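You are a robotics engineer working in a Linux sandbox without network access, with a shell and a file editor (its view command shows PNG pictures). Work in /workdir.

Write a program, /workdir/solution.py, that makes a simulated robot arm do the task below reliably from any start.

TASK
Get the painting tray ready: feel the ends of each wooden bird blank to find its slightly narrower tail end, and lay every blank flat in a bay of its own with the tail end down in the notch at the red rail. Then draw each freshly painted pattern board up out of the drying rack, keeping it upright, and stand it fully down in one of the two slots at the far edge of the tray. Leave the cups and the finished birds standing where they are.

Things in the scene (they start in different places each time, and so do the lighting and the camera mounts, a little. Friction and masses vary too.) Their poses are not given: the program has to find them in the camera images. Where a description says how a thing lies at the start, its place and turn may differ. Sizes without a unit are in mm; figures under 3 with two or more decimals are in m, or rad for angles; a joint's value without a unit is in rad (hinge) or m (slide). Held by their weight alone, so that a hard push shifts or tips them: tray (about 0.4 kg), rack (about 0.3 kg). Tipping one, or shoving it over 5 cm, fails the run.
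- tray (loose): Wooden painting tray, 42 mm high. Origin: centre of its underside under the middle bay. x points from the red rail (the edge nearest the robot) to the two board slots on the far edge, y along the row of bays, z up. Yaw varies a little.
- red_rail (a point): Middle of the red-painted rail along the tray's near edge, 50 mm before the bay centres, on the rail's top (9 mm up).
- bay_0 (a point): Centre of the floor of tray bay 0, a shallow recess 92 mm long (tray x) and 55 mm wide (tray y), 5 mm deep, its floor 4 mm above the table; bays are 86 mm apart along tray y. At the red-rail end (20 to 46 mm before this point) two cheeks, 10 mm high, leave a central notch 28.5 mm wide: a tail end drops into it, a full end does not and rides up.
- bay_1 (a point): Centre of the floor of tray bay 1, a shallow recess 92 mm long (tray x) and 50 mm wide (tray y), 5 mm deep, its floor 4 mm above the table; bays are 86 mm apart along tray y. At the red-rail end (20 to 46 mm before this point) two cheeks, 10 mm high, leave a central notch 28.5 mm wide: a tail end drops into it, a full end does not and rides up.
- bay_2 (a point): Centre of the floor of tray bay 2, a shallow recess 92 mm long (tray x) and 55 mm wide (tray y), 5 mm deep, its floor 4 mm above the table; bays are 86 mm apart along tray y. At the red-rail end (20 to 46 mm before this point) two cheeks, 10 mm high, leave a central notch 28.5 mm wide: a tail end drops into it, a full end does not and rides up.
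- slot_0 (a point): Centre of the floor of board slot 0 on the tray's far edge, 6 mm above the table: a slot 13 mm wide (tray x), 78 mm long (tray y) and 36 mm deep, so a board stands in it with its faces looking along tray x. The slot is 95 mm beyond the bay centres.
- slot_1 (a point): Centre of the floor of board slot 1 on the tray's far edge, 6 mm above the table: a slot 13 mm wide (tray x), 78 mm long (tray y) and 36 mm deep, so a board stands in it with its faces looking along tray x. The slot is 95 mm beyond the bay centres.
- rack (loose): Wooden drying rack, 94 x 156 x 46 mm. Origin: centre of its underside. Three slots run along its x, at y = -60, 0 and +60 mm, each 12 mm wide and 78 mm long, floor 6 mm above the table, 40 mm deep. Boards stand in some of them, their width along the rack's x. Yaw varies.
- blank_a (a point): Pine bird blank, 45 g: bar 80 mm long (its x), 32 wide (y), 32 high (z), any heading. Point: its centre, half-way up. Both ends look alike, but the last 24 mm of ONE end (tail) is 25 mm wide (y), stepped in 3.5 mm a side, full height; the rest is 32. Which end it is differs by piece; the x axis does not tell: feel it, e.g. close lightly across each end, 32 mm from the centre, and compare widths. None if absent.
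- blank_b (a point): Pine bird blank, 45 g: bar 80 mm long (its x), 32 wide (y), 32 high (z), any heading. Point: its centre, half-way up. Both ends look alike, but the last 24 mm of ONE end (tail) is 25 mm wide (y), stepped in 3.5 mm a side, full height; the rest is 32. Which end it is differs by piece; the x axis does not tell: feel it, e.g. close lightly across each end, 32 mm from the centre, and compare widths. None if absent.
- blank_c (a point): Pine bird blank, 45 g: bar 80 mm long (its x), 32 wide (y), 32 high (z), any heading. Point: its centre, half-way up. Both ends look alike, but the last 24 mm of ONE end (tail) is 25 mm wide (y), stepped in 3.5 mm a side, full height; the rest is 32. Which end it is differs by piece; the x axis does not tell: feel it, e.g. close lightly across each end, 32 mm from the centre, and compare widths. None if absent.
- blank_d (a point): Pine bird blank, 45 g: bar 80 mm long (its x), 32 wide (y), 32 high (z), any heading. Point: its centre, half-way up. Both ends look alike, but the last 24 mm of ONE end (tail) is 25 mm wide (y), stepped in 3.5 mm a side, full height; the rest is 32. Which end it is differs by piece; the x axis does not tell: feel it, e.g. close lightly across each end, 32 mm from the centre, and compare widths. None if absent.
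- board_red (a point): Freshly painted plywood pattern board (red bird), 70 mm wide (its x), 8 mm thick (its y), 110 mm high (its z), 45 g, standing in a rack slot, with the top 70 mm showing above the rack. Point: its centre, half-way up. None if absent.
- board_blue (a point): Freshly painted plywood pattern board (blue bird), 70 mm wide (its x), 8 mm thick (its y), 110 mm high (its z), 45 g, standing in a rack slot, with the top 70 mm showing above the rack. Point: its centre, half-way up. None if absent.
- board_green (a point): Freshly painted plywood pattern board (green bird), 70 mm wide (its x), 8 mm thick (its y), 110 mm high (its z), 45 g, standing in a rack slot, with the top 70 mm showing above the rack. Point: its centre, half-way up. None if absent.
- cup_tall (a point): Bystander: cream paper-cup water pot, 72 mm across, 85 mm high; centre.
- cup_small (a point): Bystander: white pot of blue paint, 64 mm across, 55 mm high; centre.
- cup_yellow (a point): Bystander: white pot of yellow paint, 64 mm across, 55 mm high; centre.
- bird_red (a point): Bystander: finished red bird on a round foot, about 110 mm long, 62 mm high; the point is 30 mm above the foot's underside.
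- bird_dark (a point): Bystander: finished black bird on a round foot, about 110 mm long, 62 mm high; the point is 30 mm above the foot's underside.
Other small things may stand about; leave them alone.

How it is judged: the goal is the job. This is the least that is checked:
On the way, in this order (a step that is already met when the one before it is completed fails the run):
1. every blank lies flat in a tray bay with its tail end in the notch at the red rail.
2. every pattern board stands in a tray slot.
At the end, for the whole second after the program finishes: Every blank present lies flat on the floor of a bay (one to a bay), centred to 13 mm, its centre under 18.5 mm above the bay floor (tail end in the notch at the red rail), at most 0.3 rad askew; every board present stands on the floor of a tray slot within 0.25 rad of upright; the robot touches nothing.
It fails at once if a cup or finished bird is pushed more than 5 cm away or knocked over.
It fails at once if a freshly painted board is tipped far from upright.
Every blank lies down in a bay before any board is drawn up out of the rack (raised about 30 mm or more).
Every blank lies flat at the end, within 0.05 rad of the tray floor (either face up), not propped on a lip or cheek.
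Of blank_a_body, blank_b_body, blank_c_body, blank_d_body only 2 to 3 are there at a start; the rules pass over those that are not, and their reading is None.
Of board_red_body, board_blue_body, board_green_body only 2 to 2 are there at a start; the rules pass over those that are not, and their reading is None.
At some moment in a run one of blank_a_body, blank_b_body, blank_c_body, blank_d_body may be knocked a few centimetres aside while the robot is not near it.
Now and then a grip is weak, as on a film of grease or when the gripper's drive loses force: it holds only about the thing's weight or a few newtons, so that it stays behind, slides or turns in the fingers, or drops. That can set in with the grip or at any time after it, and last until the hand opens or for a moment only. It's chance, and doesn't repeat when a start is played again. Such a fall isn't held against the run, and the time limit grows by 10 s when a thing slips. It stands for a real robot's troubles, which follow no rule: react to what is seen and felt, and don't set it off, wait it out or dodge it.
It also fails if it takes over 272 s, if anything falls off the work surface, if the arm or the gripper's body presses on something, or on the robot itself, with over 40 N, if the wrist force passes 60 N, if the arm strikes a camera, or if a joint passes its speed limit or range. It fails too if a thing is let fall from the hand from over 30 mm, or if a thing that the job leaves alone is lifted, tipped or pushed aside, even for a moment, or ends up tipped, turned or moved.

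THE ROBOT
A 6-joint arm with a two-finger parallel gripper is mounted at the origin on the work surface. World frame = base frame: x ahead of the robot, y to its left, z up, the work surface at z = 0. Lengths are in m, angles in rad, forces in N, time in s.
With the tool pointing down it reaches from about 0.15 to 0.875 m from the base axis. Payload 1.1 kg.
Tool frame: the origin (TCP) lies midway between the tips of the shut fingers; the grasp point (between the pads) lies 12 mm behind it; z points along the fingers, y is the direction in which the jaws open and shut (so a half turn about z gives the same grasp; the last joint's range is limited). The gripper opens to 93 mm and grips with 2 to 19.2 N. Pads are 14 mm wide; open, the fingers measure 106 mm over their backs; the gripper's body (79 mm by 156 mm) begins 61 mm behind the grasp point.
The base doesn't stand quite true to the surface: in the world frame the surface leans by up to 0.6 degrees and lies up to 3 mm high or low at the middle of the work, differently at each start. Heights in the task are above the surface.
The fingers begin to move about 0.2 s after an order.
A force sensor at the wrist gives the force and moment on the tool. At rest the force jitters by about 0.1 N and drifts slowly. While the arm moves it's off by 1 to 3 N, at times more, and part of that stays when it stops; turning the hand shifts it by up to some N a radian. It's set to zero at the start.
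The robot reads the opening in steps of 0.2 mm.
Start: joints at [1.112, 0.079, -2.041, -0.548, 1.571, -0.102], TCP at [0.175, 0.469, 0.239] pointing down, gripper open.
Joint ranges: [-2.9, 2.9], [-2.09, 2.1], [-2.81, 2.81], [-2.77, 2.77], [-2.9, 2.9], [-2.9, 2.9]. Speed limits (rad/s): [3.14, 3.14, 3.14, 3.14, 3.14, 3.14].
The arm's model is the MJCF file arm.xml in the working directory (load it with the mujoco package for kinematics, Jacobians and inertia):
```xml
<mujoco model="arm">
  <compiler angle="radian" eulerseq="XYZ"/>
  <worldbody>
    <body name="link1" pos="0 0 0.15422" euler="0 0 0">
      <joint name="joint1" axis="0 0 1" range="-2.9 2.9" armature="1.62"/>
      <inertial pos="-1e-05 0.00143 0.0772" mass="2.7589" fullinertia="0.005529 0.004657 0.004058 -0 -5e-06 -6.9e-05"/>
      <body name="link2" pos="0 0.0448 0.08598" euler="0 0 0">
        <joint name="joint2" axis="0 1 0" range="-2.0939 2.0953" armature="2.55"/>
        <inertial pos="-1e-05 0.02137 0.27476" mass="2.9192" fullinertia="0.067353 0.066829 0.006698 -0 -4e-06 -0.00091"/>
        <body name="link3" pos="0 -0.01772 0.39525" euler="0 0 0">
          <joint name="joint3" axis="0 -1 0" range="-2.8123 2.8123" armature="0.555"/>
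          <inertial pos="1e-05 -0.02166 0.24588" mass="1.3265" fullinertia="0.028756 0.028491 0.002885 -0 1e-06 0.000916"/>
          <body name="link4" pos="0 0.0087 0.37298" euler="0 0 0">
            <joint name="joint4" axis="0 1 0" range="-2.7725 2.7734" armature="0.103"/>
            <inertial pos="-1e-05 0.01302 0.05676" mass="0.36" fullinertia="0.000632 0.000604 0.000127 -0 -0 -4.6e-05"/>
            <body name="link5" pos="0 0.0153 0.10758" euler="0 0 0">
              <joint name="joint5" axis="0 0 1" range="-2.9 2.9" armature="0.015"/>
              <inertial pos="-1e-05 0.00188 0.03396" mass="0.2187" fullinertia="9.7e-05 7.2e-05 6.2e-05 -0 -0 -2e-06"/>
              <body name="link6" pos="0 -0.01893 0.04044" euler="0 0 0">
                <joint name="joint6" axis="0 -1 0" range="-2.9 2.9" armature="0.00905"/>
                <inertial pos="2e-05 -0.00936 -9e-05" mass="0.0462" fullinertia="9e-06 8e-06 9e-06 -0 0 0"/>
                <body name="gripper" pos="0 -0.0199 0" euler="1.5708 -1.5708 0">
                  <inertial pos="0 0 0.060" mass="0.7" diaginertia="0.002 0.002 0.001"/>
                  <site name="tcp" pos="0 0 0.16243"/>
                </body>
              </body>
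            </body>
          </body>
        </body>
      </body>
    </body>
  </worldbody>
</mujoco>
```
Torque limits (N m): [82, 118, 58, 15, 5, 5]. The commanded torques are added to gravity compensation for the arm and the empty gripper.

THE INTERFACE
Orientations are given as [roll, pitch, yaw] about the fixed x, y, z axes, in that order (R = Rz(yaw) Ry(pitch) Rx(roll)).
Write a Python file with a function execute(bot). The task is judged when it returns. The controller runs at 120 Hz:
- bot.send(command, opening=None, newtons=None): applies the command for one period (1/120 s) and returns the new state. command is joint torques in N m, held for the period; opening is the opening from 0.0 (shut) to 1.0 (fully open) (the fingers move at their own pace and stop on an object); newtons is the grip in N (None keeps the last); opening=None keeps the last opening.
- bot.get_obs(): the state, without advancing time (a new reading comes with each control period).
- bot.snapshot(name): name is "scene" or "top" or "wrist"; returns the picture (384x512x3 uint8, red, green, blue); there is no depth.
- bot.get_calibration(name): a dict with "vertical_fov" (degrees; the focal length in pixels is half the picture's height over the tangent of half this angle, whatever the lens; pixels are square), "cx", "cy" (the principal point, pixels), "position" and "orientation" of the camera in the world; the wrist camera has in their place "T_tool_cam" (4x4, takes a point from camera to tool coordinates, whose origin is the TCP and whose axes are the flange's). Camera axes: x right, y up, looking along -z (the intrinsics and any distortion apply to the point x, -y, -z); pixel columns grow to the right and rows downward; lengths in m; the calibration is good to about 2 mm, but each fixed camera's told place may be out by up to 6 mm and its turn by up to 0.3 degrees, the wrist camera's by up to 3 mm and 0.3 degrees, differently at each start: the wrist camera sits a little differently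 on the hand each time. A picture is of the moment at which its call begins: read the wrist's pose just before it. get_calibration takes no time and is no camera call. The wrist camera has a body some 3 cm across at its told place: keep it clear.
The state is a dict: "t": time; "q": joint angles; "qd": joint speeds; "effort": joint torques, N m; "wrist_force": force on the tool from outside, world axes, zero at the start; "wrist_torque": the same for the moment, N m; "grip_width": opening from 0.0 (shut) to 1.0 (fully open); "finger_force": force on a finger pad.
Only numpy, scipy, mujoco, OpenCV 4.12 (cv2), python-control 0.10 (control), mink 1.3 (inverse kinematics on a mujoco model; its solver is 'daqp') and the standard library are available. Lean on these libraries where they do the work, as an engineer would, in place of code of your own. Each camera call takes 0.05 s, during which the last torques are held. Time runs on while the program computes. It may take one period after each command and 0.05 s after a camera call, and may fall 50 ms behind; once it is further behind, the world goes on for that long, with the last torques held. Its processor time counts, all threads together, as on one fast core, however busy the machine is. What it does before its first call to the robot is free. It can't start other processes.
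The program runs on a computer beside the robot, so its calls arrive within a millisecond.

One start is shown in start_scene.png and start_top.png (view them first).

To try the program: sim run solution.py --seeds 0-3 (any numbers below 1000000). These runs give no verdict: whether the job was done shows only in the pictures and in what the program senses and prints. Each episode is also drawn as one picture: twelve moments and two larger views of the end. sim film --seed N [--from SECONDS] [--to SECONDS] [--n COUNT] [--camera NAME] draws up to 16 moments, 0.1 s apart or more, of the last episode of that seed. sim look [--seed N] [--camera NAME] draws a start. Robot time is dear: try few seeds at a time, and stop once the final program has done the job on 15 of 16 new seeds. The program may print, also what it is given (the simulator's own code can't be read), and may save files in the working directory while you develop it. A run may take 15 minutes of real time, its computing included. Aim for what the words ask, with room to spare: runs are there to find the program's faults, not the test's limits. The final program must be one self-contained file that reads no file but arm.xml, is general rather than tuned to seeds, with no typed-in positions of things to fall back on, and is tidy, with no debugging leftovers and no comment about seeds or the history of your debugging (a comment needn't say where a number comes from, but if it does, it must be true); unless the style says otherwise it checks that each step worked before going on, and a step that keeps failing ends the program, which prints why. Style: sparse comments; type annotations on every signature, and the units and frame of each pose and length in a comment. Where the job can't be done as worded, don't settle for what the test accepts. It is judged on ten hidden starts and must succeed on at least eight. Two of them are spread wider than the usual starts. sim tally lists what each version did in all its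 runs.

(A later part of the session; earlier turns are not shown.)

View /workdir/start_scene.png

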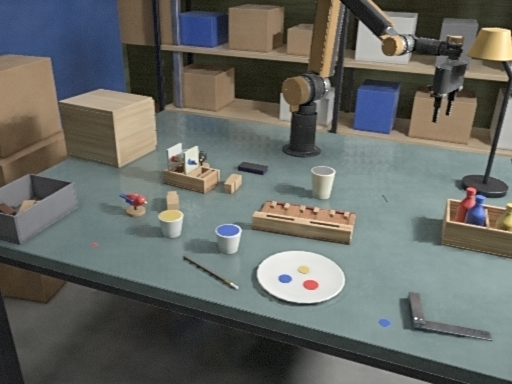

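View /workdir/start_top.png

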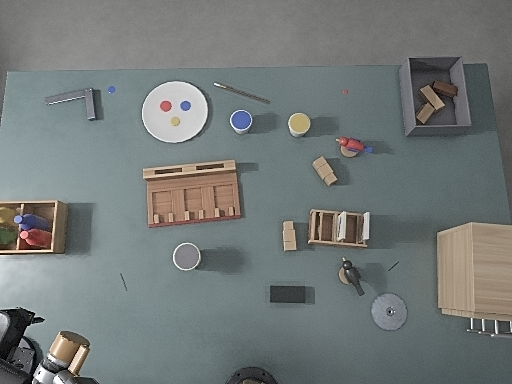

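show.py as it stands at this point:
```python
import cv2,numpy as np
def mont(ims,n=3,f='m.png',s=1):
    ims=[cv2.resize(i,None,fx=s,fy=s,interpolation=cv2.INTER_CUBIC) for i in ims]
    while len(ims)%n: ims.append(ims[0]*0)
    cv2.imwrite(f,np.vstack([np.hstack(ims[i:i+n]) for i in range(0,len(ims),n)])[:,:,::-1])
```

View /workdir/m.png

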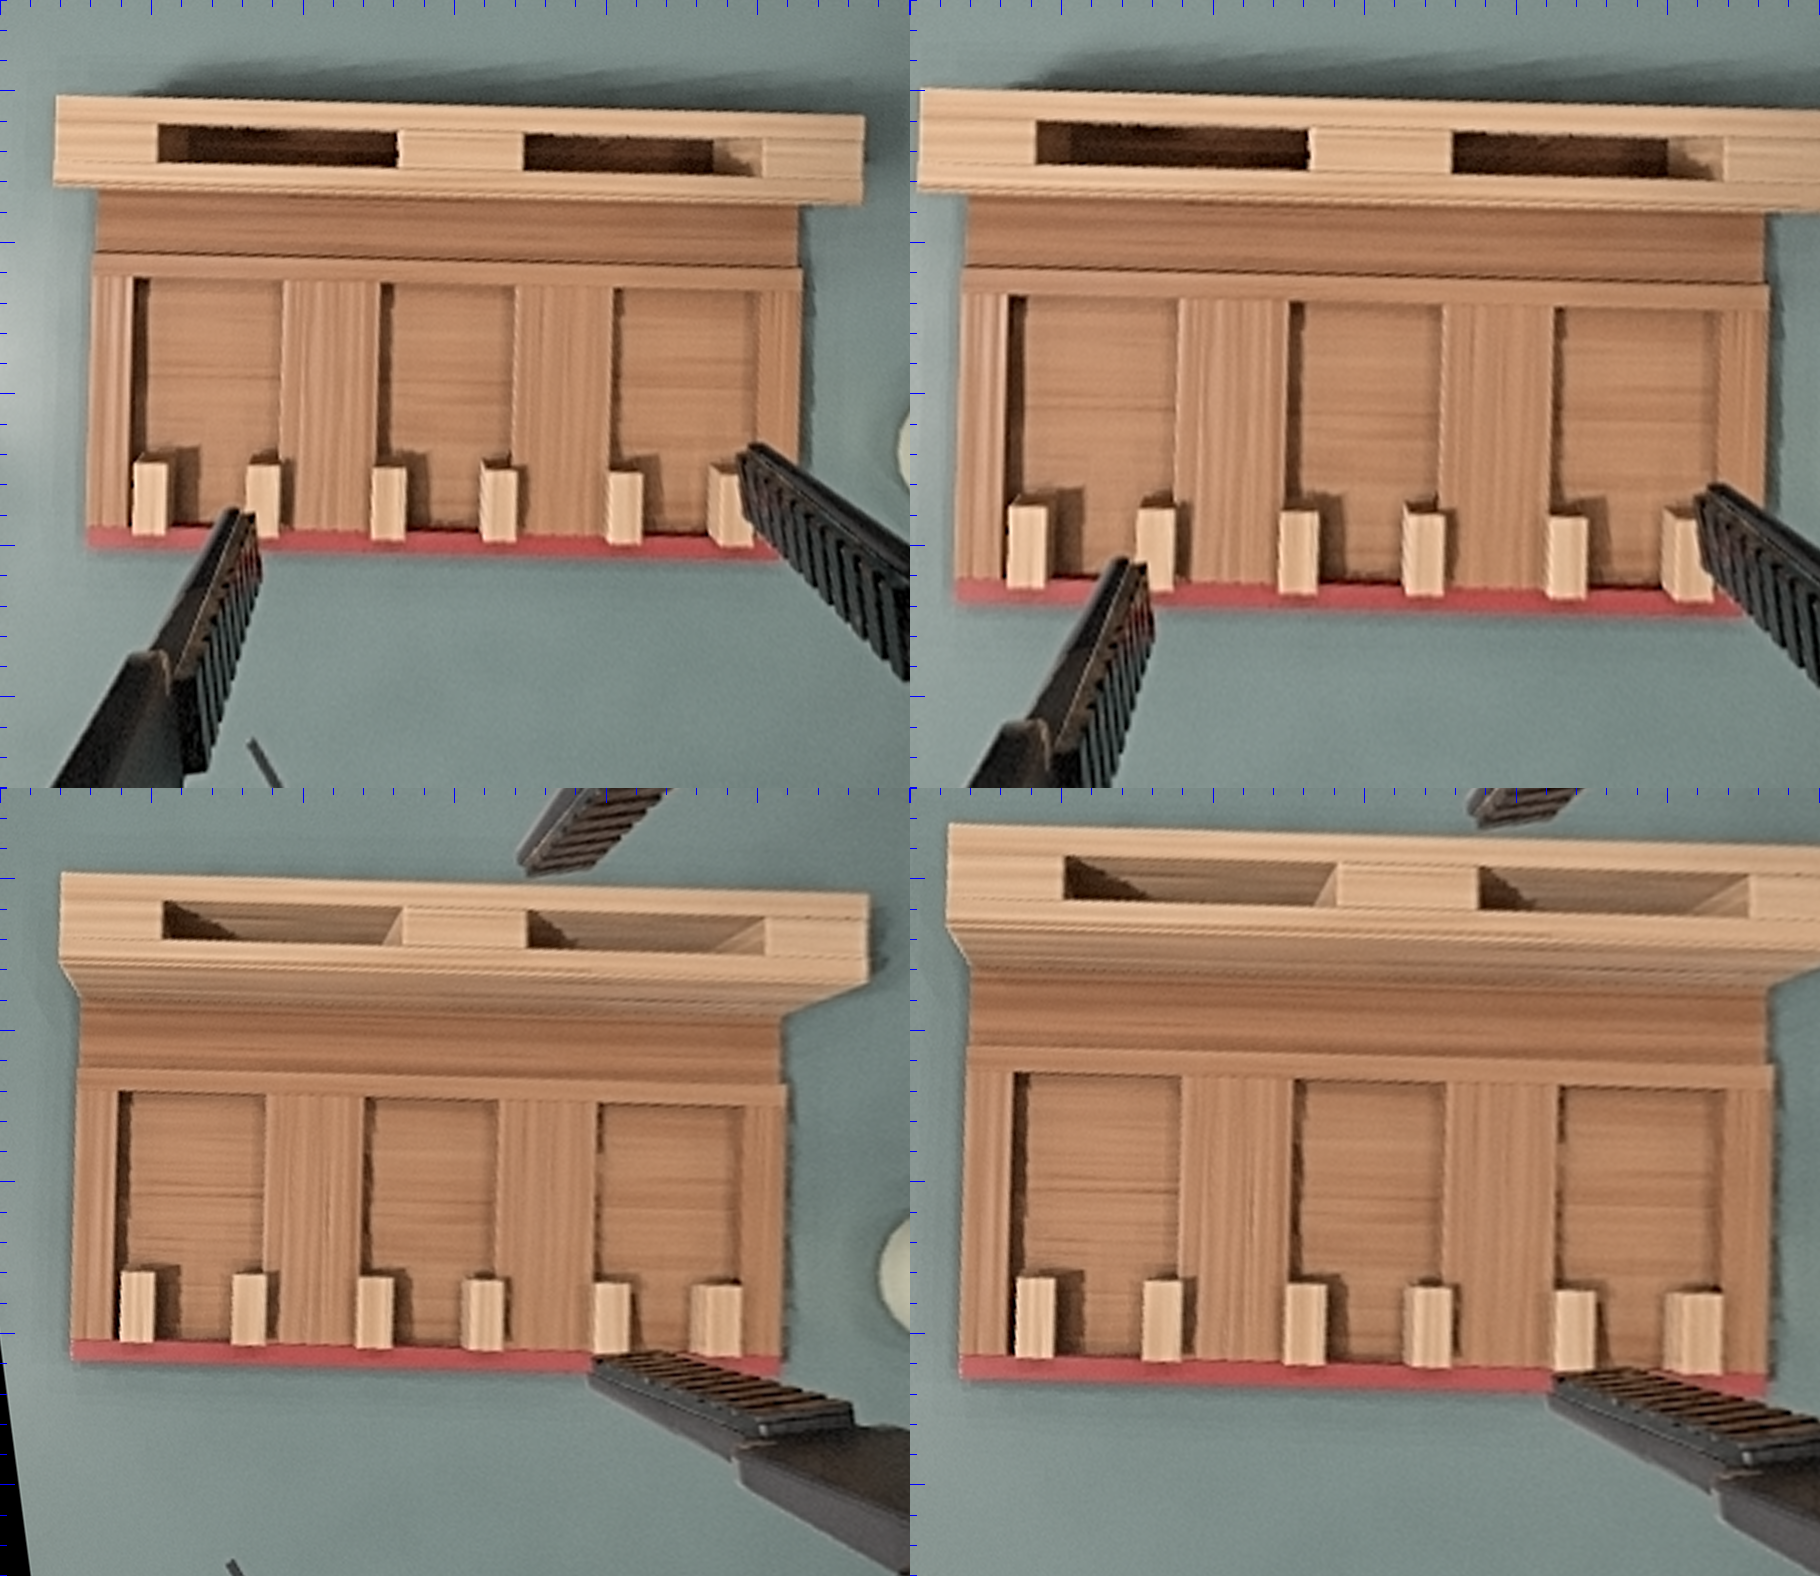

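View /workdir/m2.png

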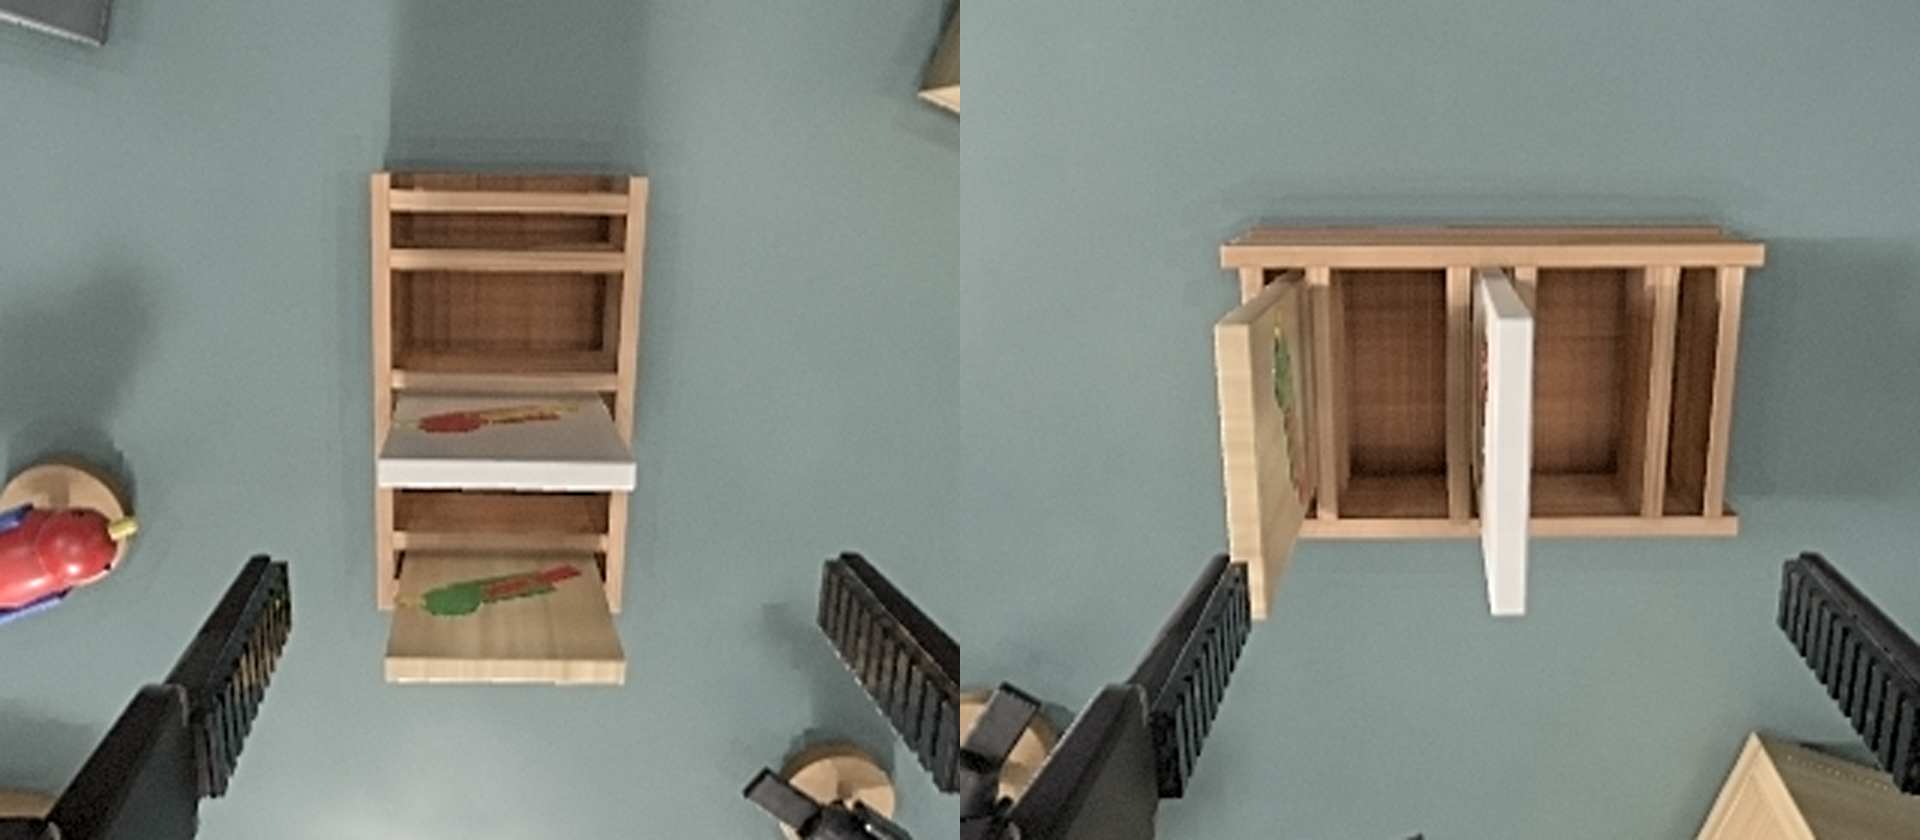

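```bash
cd /workdir; mkdir -p looks; for s in $(seq 8 55); do f=$(sim look --seed $s --camera top | awk '{print $2}'); cp $f looks/$s.png; done; python -c "
from show import *
im=[cv2.imread(f'looks/{i}.png')[50:330,70:480,::-1].copy() for i in range(8,56)]
for i,a in enumerate(im): cv2.putText(a,str(i+8),(5,270),0,.7,(255,255,0),2)
mont(im[:24],5);mont(im[24:],5,'m2.png')"
```

View /workdir/m.png

View /workdir/m2.png

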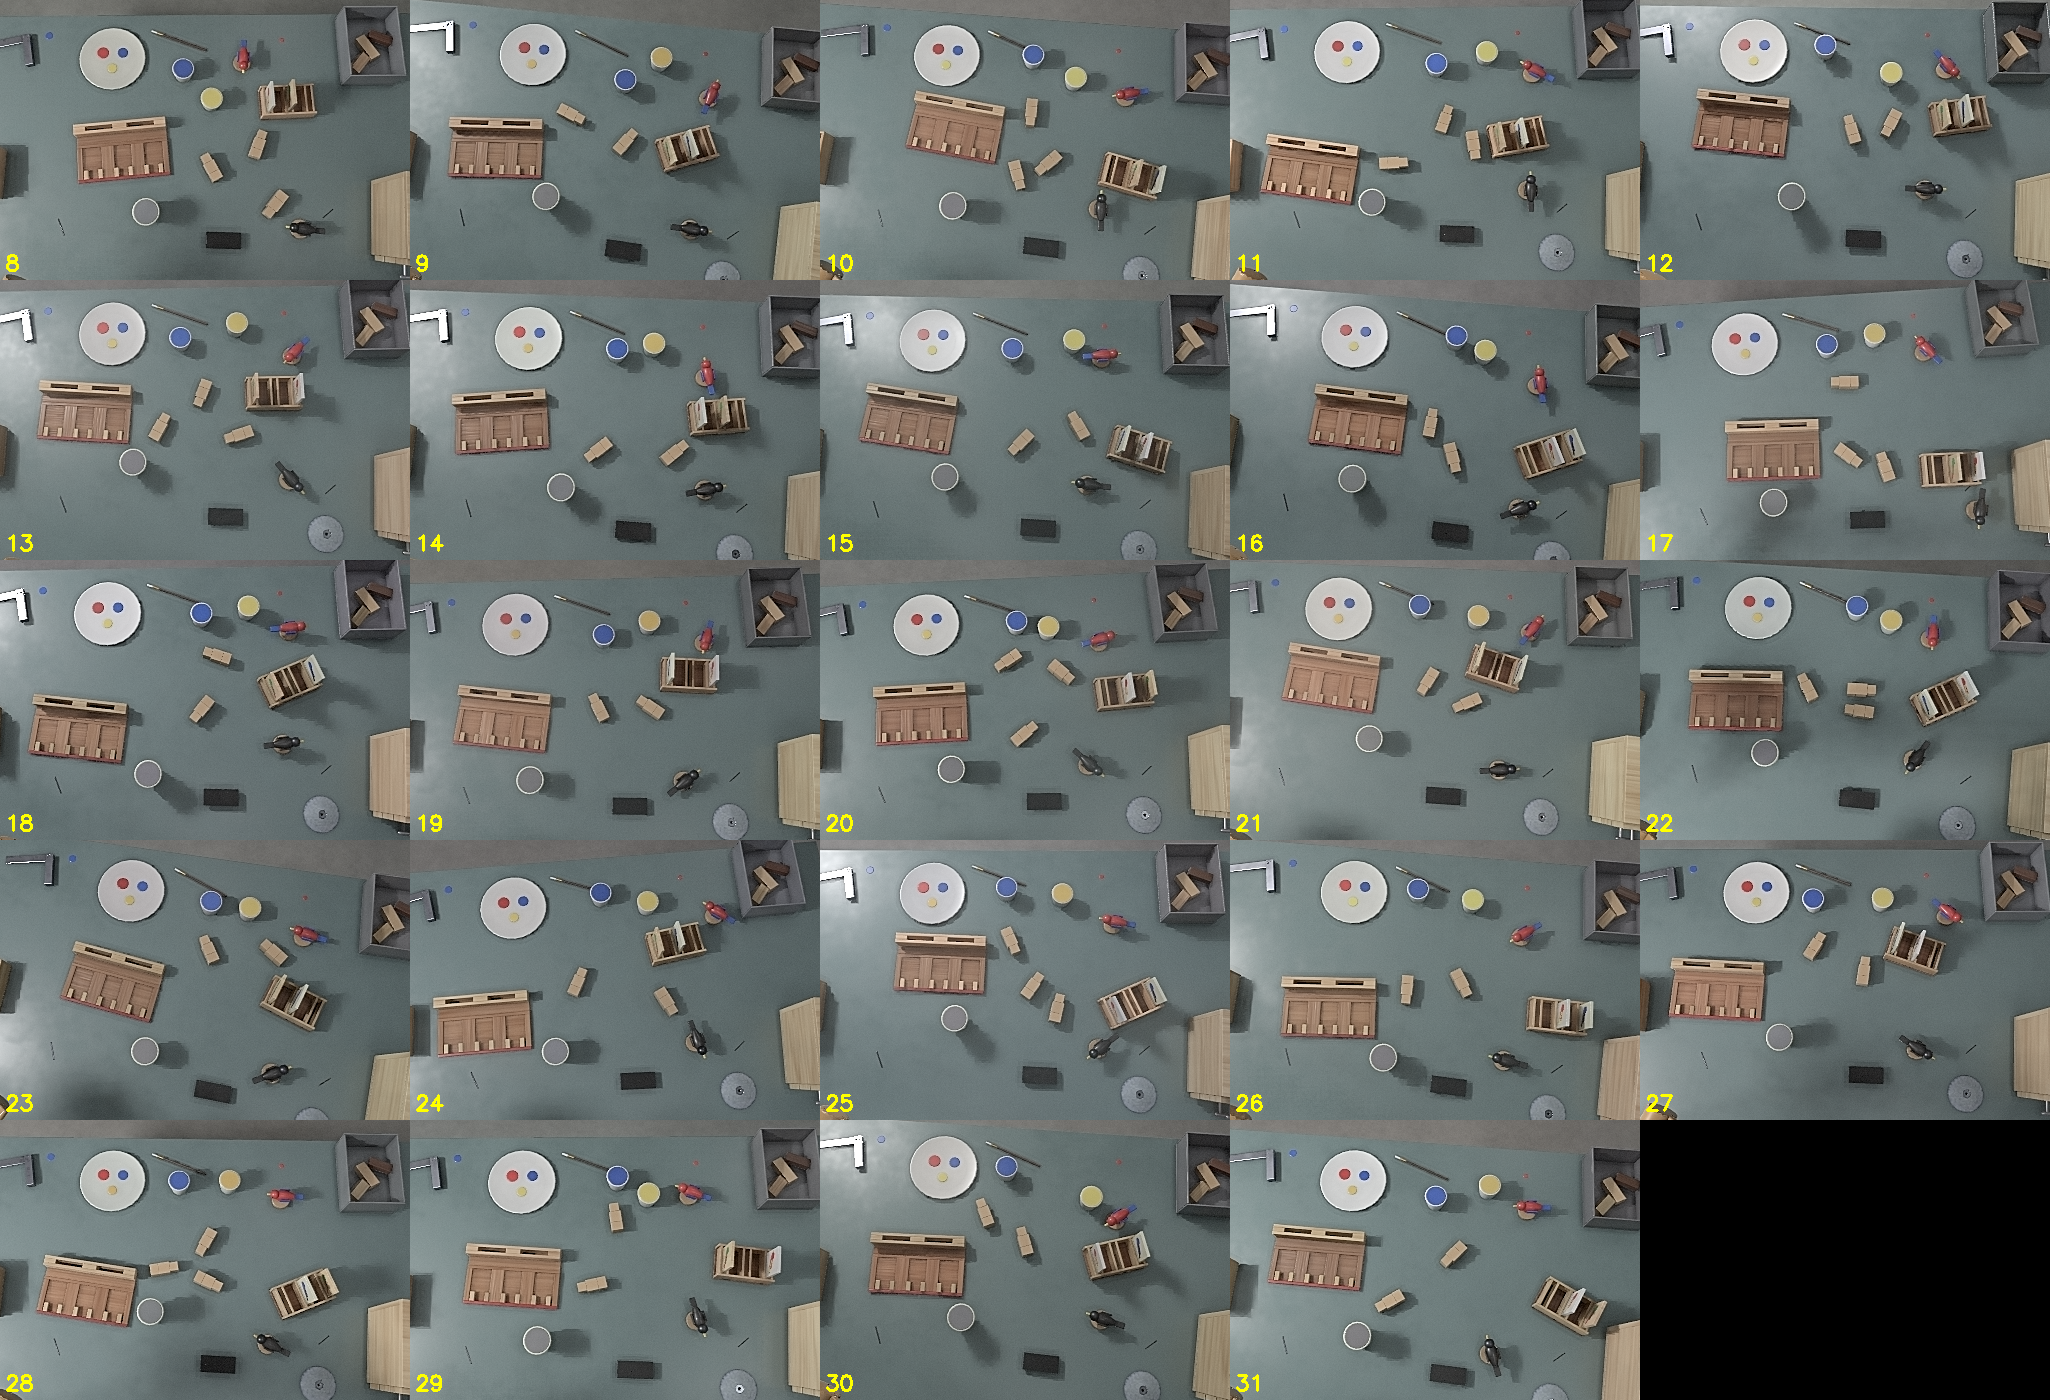

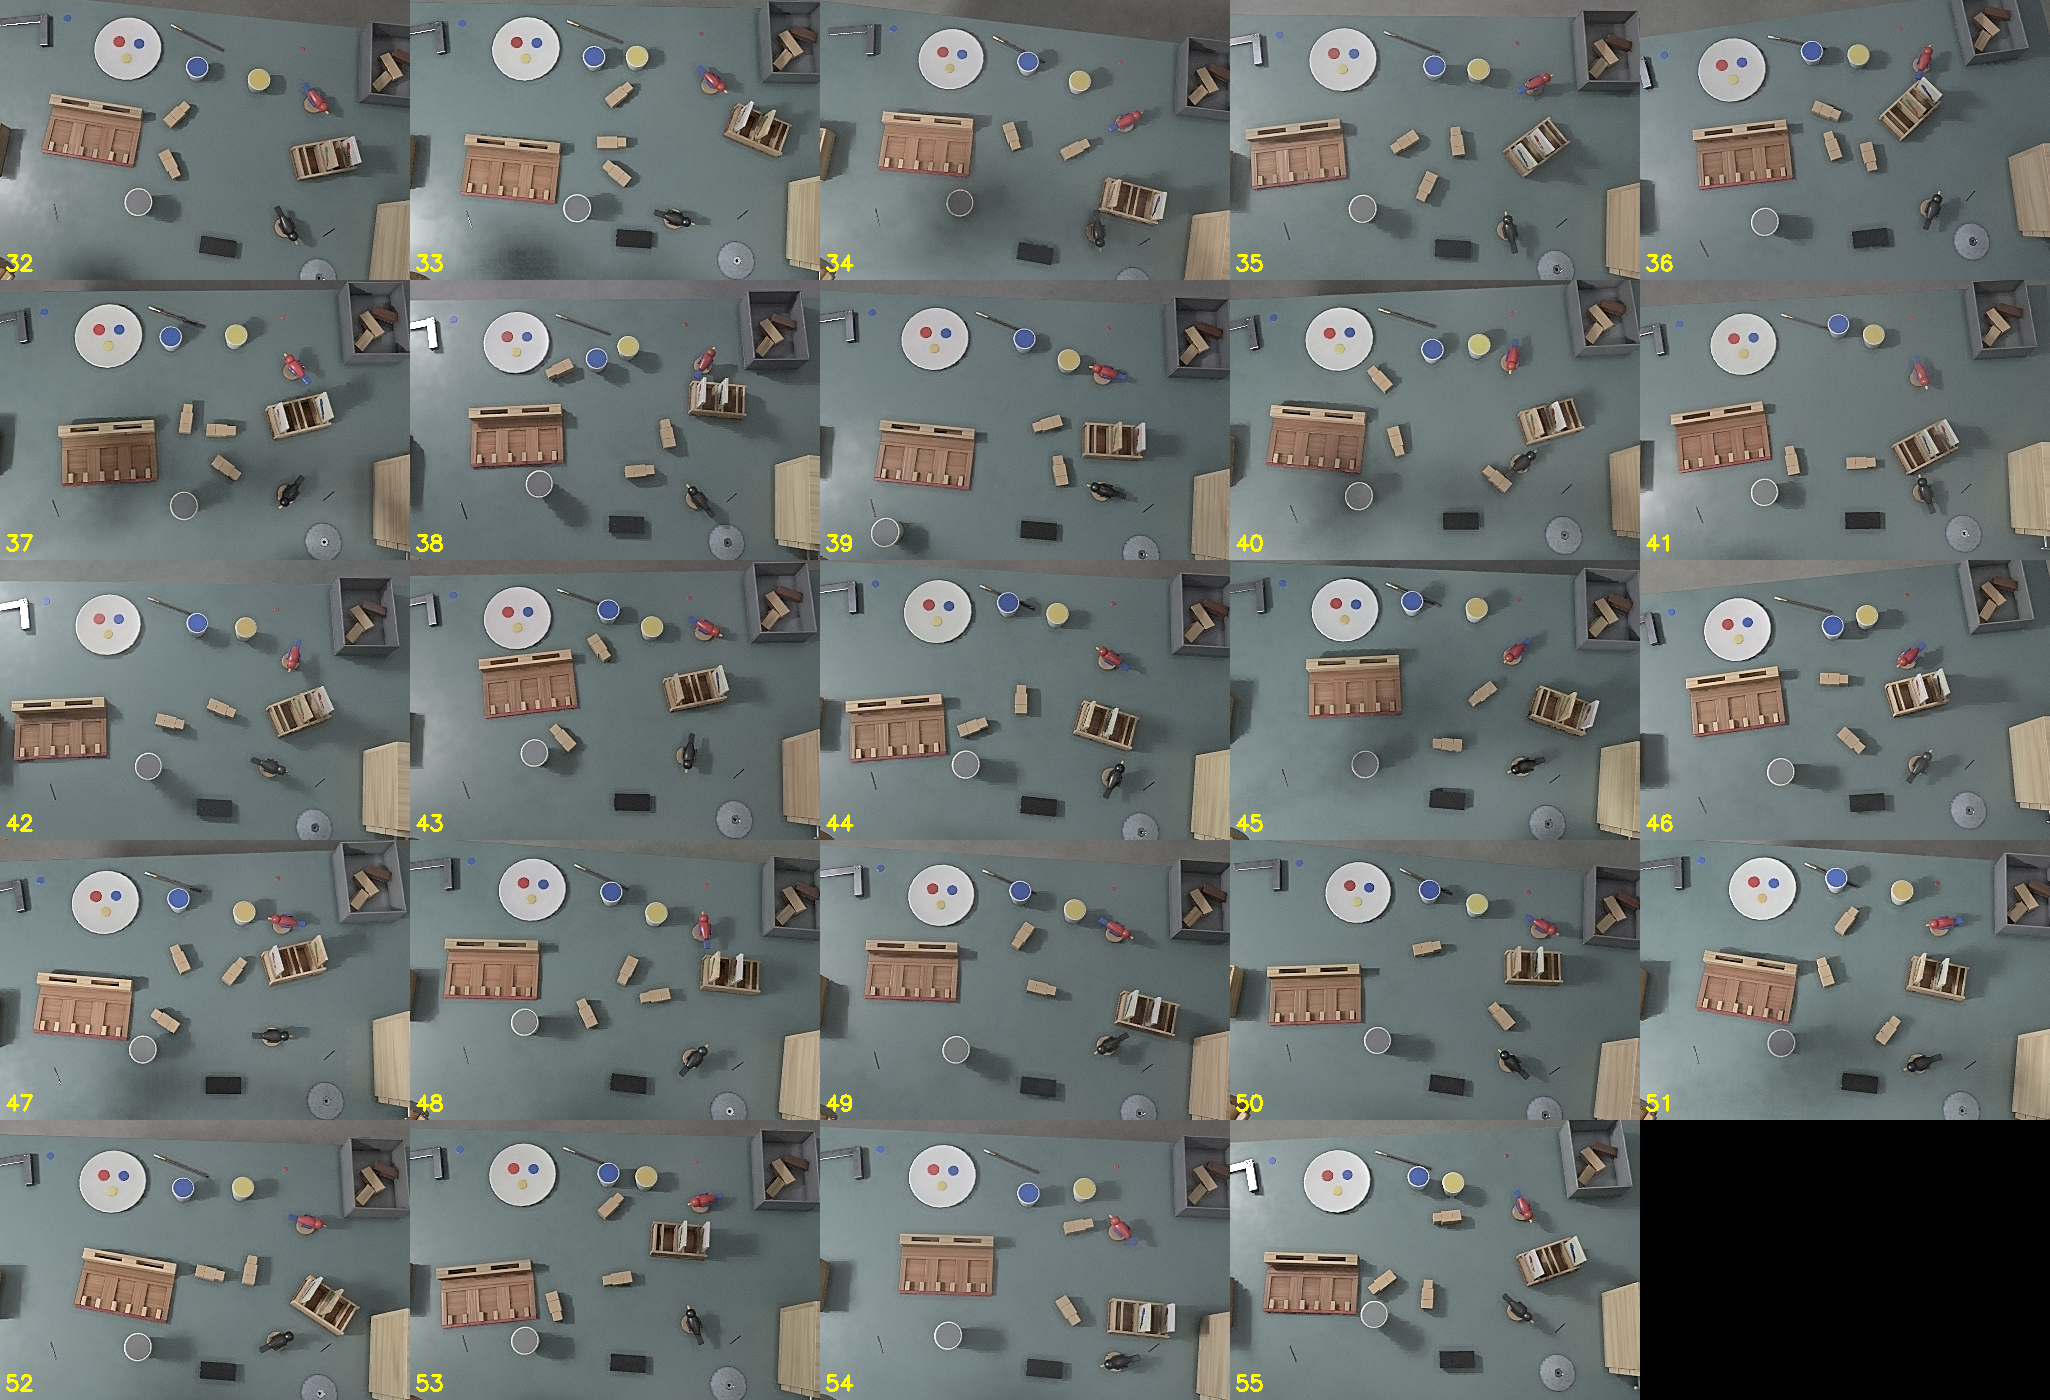

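```bash
cd /workdir; cat > ident.py <<'E'
import pickle,numpy as np,mujoco
np.set_printoptions(precision=4,suppress=True,linewidth=200)
c,S,L=pickle.load(open('d/p1.pkl','rb'))
m=mujoco.MjModel.from_xml_path('arm.xml');m.opt.gravity[:]=0;d=mujoco.MjData(m)
t=L[:,0];q=L[:,7:13];v=L[:,13:19];tau=L[:,19:25]
a=np.diff(v,axis=0,prepend=v[:1])*120;ID=[]
for i in range(len(t)):
    d.qpos[:]=q[i];d.qvel[:]=v[i];d.qacc[:]=a[i];mujoco.mj_inverse(m,d);ID.append(d.qfrc_inverse.copy())
ID=np.array(ID);ok=np.diff(t,prepend=0)<.01
for j in range(6):
  for lag in (0,1,2):
    k=ok&(abs(v[:,j])>.02)
    if k.sum()<10: continue
    A=np.c_[np.sign(v[k,j]),v[k,j],np.ones(k.sum())];y=(np.roll(tau,lag,0)-ID)[k,j]
    x=np.linalg.lstsq(A,y,rcond=None)[0];print(j,lag,x,(y-A@x).std())
dq=np.diff(q,axis=0,prepend=q[:1])*120
for lag in (-1,0,1,2): print(lag,(v-np.roll(dq,lag,0))[ok&np.roll(ok,lag)].std(0))
print(L[:,23].min(),L[:,23].max()); print(q[-20:].std(0),v[-20:].std(0))
from scipy.spatial.transform import Rotation
def ray(c,u,v):
    f=192/np.tan(np.radians(c['vertical_fov'])/2); R=Rotation.from_euler('xyz',c['orientation']).as_matrix()
    return R@np.array([(u-c['cx'])/f,-(v-c['cy'])/f,-1])
for n,u,v_,z in [('top',441,237,0),('top',440,316,0),('top',476,229,.17),('top',476,229,.2),('top',476,229,.15),('scene',119,168,0),('scene',117,118,.15),('scene',117,118,.17),('scene',67,156,0),('scene',157,149,0)]:
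    r=ray(c[n],u,v_);print(n,c[n]['position']+r*(z-c[n]['position'][2])/r[2])
E
python ident.py; python -c "
import pickle;from show import *
c,S,L=pickle.load(open('d/p1.pkl','rb'));mont([S[0][3],S[1][3]],2,s=2)"
```

View /workdir/m.png

```text
0 0 [ 1.3731  1.1846 -0.007 ] 0.312445022125396
0 1 [1.3578 1.3753 0.0278] 0.41428003160118554
0 2 [1.3365 1.5789 0.0648] 0.41812754628957766
1 0 [2.7252 2.6873 0.0065] 0.5459866144777838
1 1 [ 1.9691  6.188  -0.0003] 3.5961511105193256
1 2 [1.7593 7.9983 0.0188] 2.450382883734906
2 0 [0.9115 0.8331 0.0216] 1.8386536829265911
2 1 [0.6019 1.3439 0.0469] 5.277877021570458
2 2 [ 0.6316  2.0264 -0.1069] 3.2516462085398605
3 0 [ 0.2507  0.258  -0.0058] 0.426726090149233
3 1 [ 0.2595  0.2615 -0.0111] 0.30045171429840833
3 2 [ 0.2149  0.3261 -0.0127] 0.629994356402145
4 0 [ 0.0877 -3.2524 -0.0875] 0.05089449250527827
4 1 [ 0.1073 -3.2529 -0.0746] 0.03544622863477684
4 2 [ 0.097  -3.57   -0.0869] 0.05167821912749311
5 0 [ 0.0948  0.1874 -0.    ] 0.0021983807312554765
5 1 [0.0941 0.1884 0.    ] 0.003876641977718019
5 2 [0.0934 0.1893 0.0001] 0.008434689745768272
-1 [0.0032 0.0042 0.0085 0.0096 0.0031 0.0483]
0 [0.0031 0.0051 0.0118 0.0066 0.0021 0.0478]
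1 [0.0074 0.0098 0.0141 0.0193 0.0026 0.0528]
2 [0.0121 0.0154 0.0191 0.0297 0.0034 0.0616]
-0.11655391139206991 0.12485666942761187
[0.    0.    0.    0.    0.    0.001] [0.0009 0.0008 0.001  0.001  0.004  0.0096]
top [ 0.4203 -0.5352  0.    ]
top [ 0.2053 -0.5167  0.    ]
top [ 0.4222 -0.5492  0.17  ]
top [ 0.4182 -0.5339  0.2   ]
top [ 0.4249 -0.5595  0.15  ]
scene [ 0.4154 -0.5711  0.    ]
scene [ 0.3248 -0.6238  0.15  ]
scene [ 0.378  -0.5837  0.17  ]
scene [ 0.3939 -0.8146 -0.    ]
scene [ 0.2012 -0.5468  0.    ]
```

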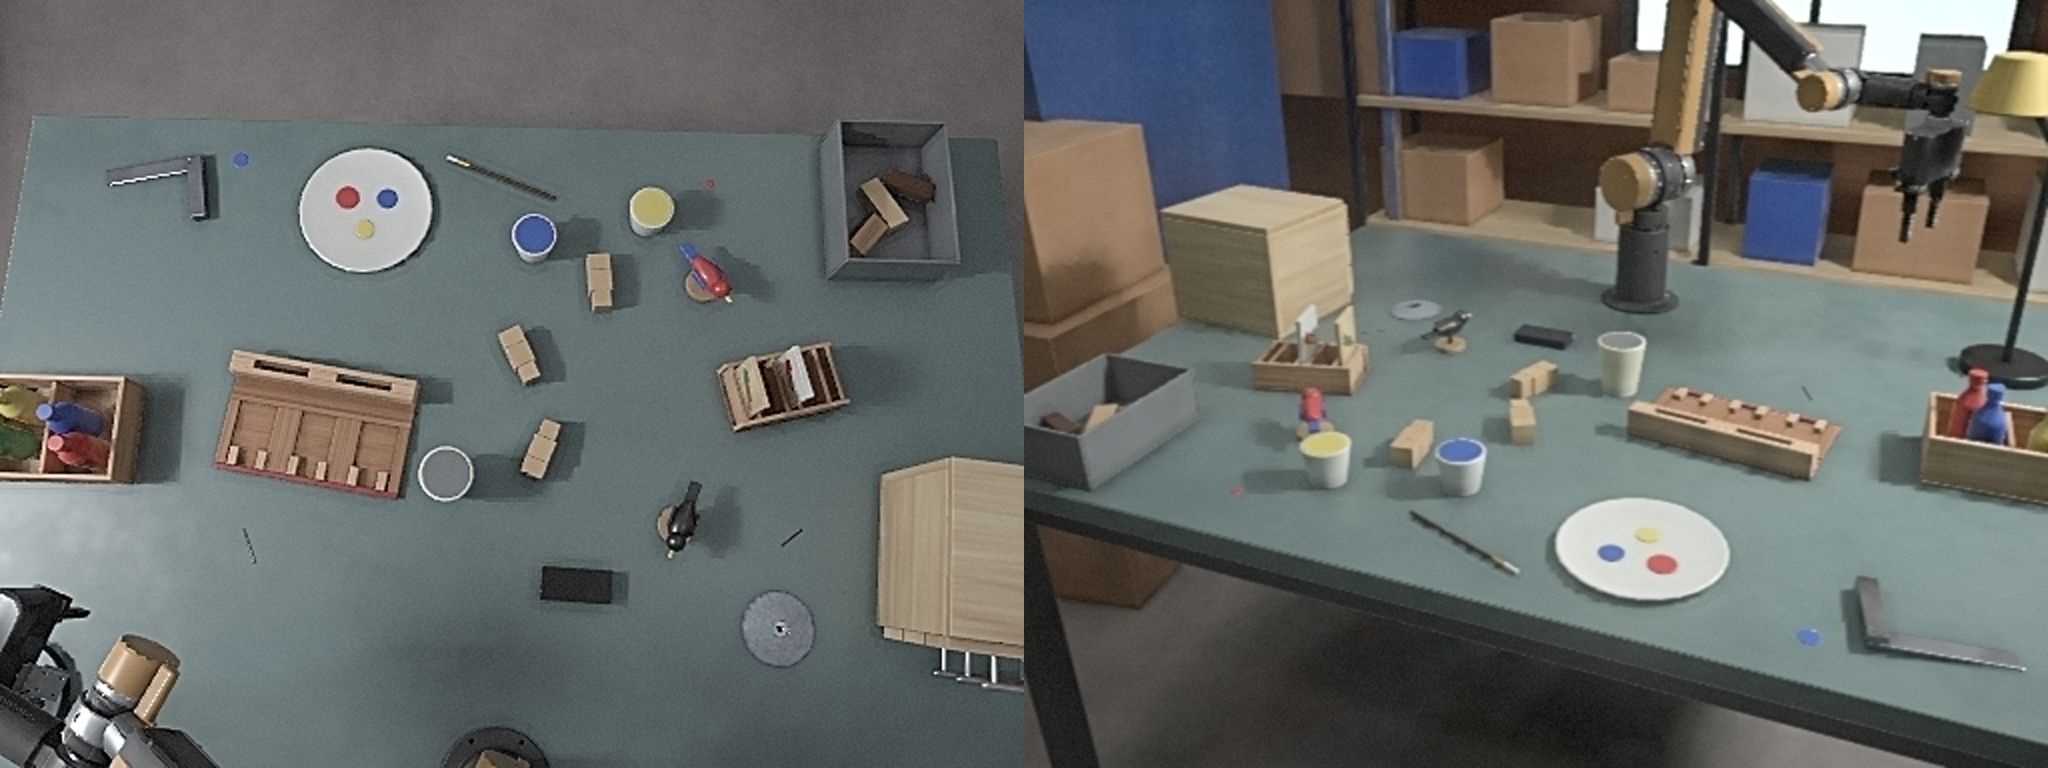

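```bash
cd /workdir; python -c "
import pickle,numpy as np
np.set_printoptions(precision=3,suppress=True,linewidth=200)
c,S,L=pickle.load(open('d/p1.pkl','rb'))
j=abs(np.diff(L[:,21]));print([round(L[i,0],2) for i in np.where(j>3)[0]])
i=j.argmax()
for r in L[i-8:i+10]: print('%.3f'%r[0],r[13:19],r[19:25])
"
```

```text
[np.float64(0.3), np.float64(0.31), np.float64(0.32), np.float64(0.32), np.float64(0.33)]
0.192 [ 0.001 -0.001 -0.     0.001  0.002 -0.   ] [ 0.046  0.259  0.031  0.002  0.002 -0.   ]
0.200 [-0.001 -0.     0.001 -0.001  0.001  0.001] [-0.132  0.079  0.035 -0.01  -0.004 -0.   ]
0.258 [ 0.     0.001 -0.    -0.001 -0.001  0.   ] [-0.037  0.181 -0.005  0.007  0.    -0.001]
0.267 [-0.001  0.001  0.001 -0.     0.001 -0.   ] [-0.076 -0.181  0.031  0.002 -0.    -0.   ]
0.275 [ 0.     0.001  0.    -0.    -0.001  0.001] [ 0.063 -0.123 -0.033  0.004  0.    -0.   ]
0.283 [-0.     0.002  0.    -0.001 -0.     0.001] [-0.047 -0.11   0.021 -0.001  0.    -0.001]
0.292 [-0.    -0.     0.001  0.001  0.001  0.001] [ 0.011 -0.271  0.029 -0.     0.    -0.001]
0.300 [-0.002  0.     0.     0.     0.    -0.   ] [-0.002 -0.005 -0.04  -0.001 -0.001 -0.001]
0.308 [ 0.001 -0.108 -0.375 -0.332 -0.001 -0.   ] [  1.696 -38.66  -30.068  -4.209   0.      0.   ]
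0.317 [-0.008  0.026  0.218 -0.183 -0.007 -0.   ] [-1.744 39.311 36.467  2.719 -0.001 -0.001]
0.325 [ 0.003 -0.002 -0.099  0.142 -0.011  0.001] [  1.137   0.157 -10.462   2.016   0.026  -0.001]
0.333 [0.003 0.005 0.006 0.008 0.043 0.   ] [-0.517 -1.049  6.149 -1.499  0.01  -0.001]
0.342 [-0.004  0.008  0.043 -0.036 -0.001 -0.001] [-0.487 -1.651 -0.201 -0.123 -0.06  -0.   ]
0.350 [-0.    -0.003 -0.003 -0.002 -0.036  0.001] [ 0.619 -1.241 -2.305  0.353  0.009 -0.   ]
0.358 [-0.    -0.004 -0.     0.     0.     0.   ] [ 0.222  0.843  0.105 -0.056  0.049 -0.001]
0.367 [-0.    -0.001  0.001  0.001  0.023  0.001] [-0.088  0.959 -0.111 -0.042 -0.    -0.   ]
0.375 [ 0.     0.     0.     0.002 -0.001 -0.001] [-0.127 -0.097 -0.21  -0.049 -0.029 -0.001]
0.383 [ 0.     0.001  0.001  0.001 -0.008  0.   ] [ 0.084 -0.339 -0.091 -0.073  0.004  0.   ]
```

```bash
cd /workdir; cat > col.py <<'E'
import pickle;from show import *
c,S,L=pickle.load(open('d/p1.pkl','rb'))
ims=[cv2.imread(f'looks/{i}.png')[:,:,::-1].copy() for i in (13,25,46,37,12,38)]+[S[i][3] for i in (4,5,7,8,12,15)]
out=[]
for im in ims:
    g=np.log(cv2.GaussianBlur(im.astype('f4'),(0,0),1)+8); h=g[...,0]-g[...,1]; b=g[...,2]-g[...,1]
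    m=h<-.03; print(np.median(h[m]),np.median(b[m]),np.median(im[m],0))
    h=h-np.median(h[m])
    out.append(cv2.applyColorMap(np.clip((h+.1)/.7*255,0,255).astype('u1'),cv2.COLORMAP_TURBO)[...,::-1].copy())
mont(out,4)
for n,(i,u,v) in dict(blank=(8,272,170),tray=(4,290,205),div=(4,240,200),block=(4,290,122),cheek=(4,285,255),white=(15,282,200),ply=(15,192,200),rack=(15,300,143)).items():
    p=S[i][3][v-1:v+2,u-1:u+2].reshape(-1,3).mean(0);print(n,p,np.log((p[0]+8)/(p[1]+8)),np.log((p[2]+8)/(p[1]+8)))
E
python col.py
```

View /workdir/m.png

```text
-0.10434294 0.00064587593 [104. 116. 117.]
-0.103773594 0.010316849 [106. 119. 120.]
-0.09882951 0.0055742264 [108. 120. 121.]
-0.10550022 -0.0029039383 [103. 116. 116.]
-0.10619688 0.006190777 [101. 114. 114.]
-0.10116005 0.011566162 [ 97. 109. 110.]
-0.10368204 -0.025610924 [125. 141. 137.]
-0.11189604 -0.025585651 [124. 140. 136.]
-0.101872444 -0.025391579 [124. 138. 136.]
-0.10160065 -0.026126385 [126. 141. 138.]
-0.101652145 -0.025901318 [124. 138. 135.]
-0.09585619 -0.026219845 [133. 148. 143.]
blank [214.66666667 179.55555556 138.66666667] 0.17160078704885307 -0.24591265957548591
tray [180.55555556 130.77777778  97.44444444] 0.30651875510864857 -0.2746897115156497
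div [192.22222222 143.         110.11111111] 0.2821480240171395 -0.24565403580919573
block [221.77777778 180.88888889 144.44444444] 0.19595370558401237 -0.21435872175847684
cheek [214.55555556 174.55555556 138.55555556] 0.19812221762855012 -0.21964996531995357
white [225.88888889 219.88888889 212.22222222] 0.02598798804410119 -0.034221043182447286
ply [222.33333333 195.22222222 157.22222222] 0.12522746404491392 -0.20700870193071058
rack [202.44444444 163.22222222 129.44444444] 0.20625943842590777 -0.2197424629276278
```

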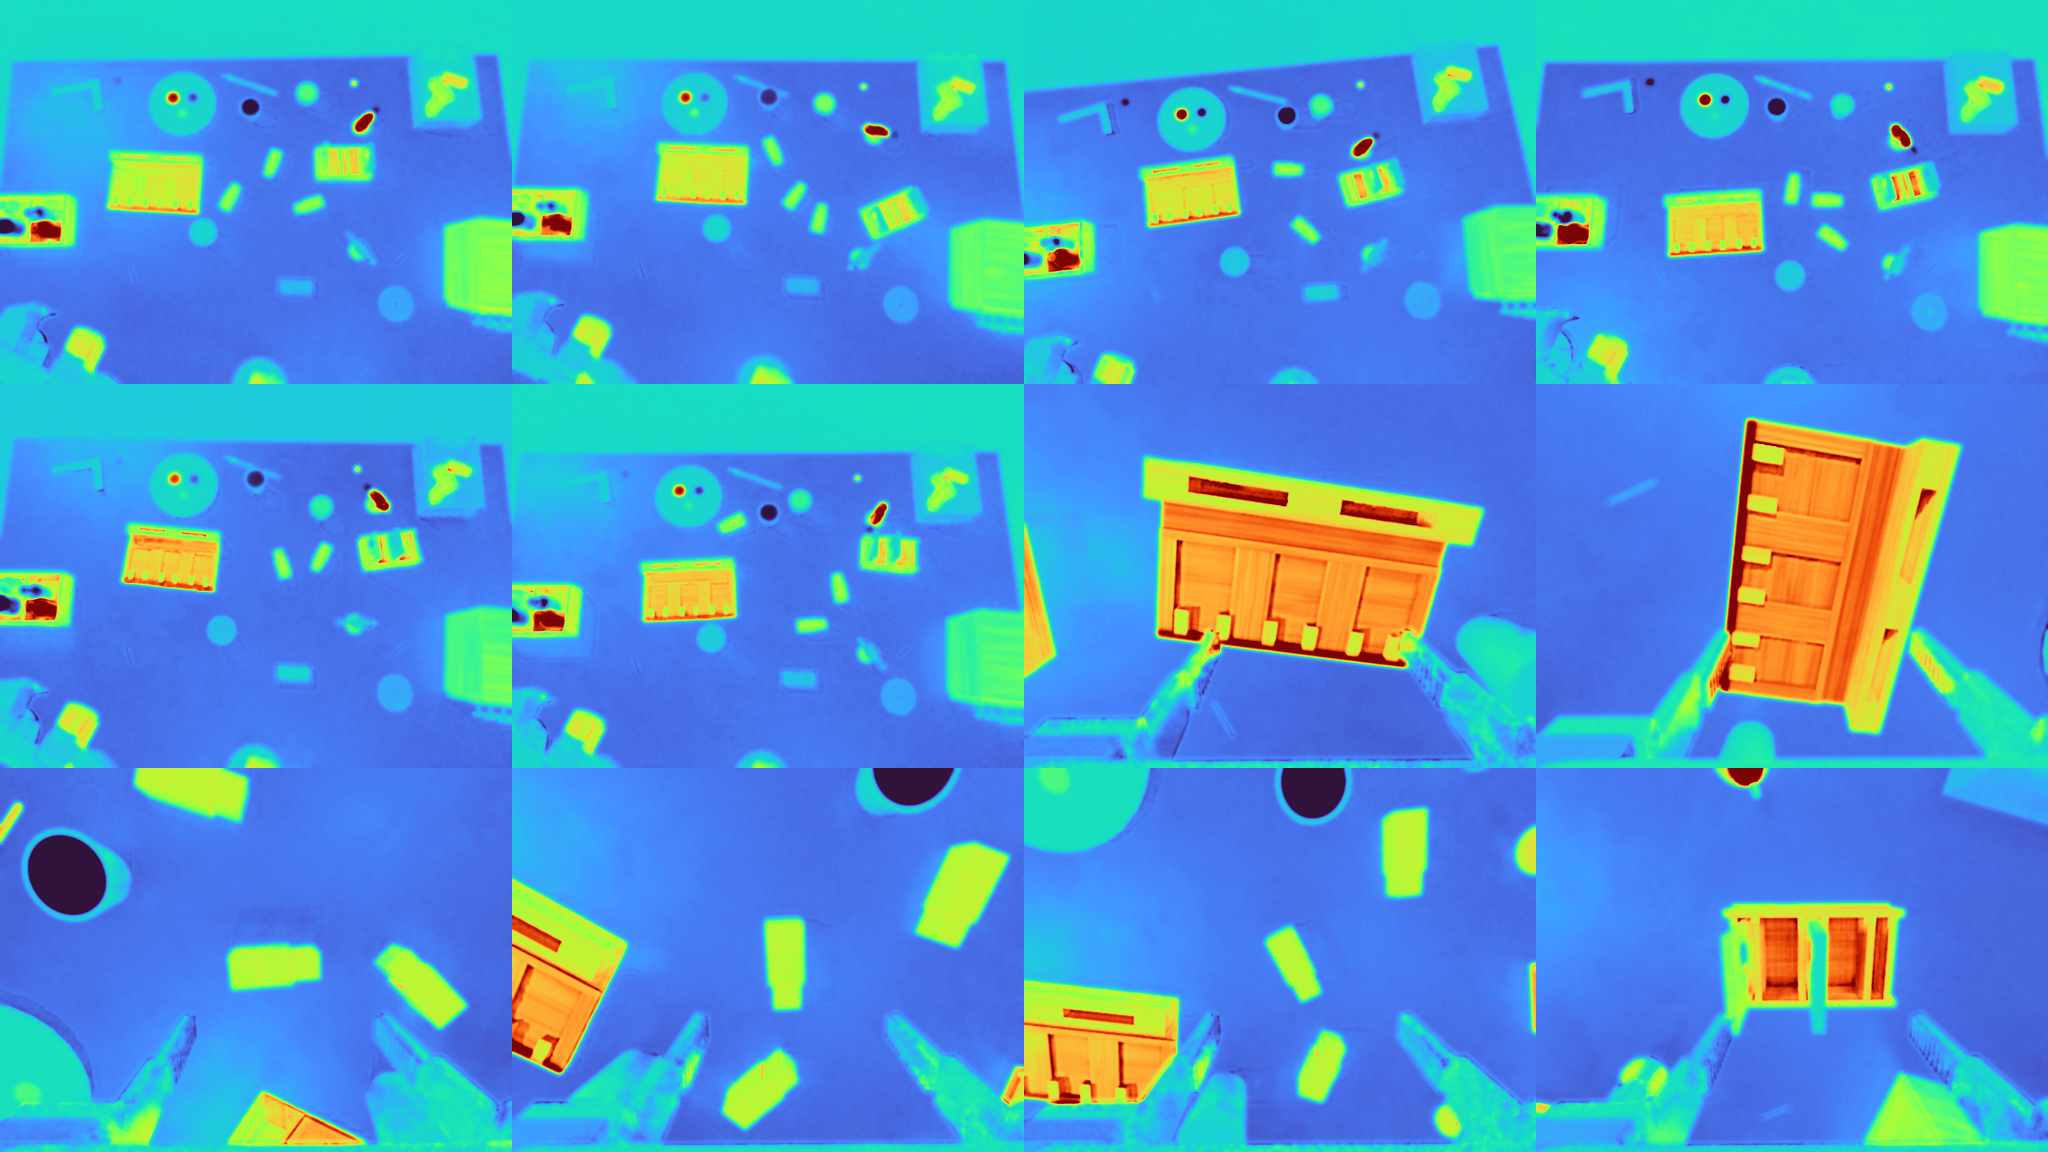

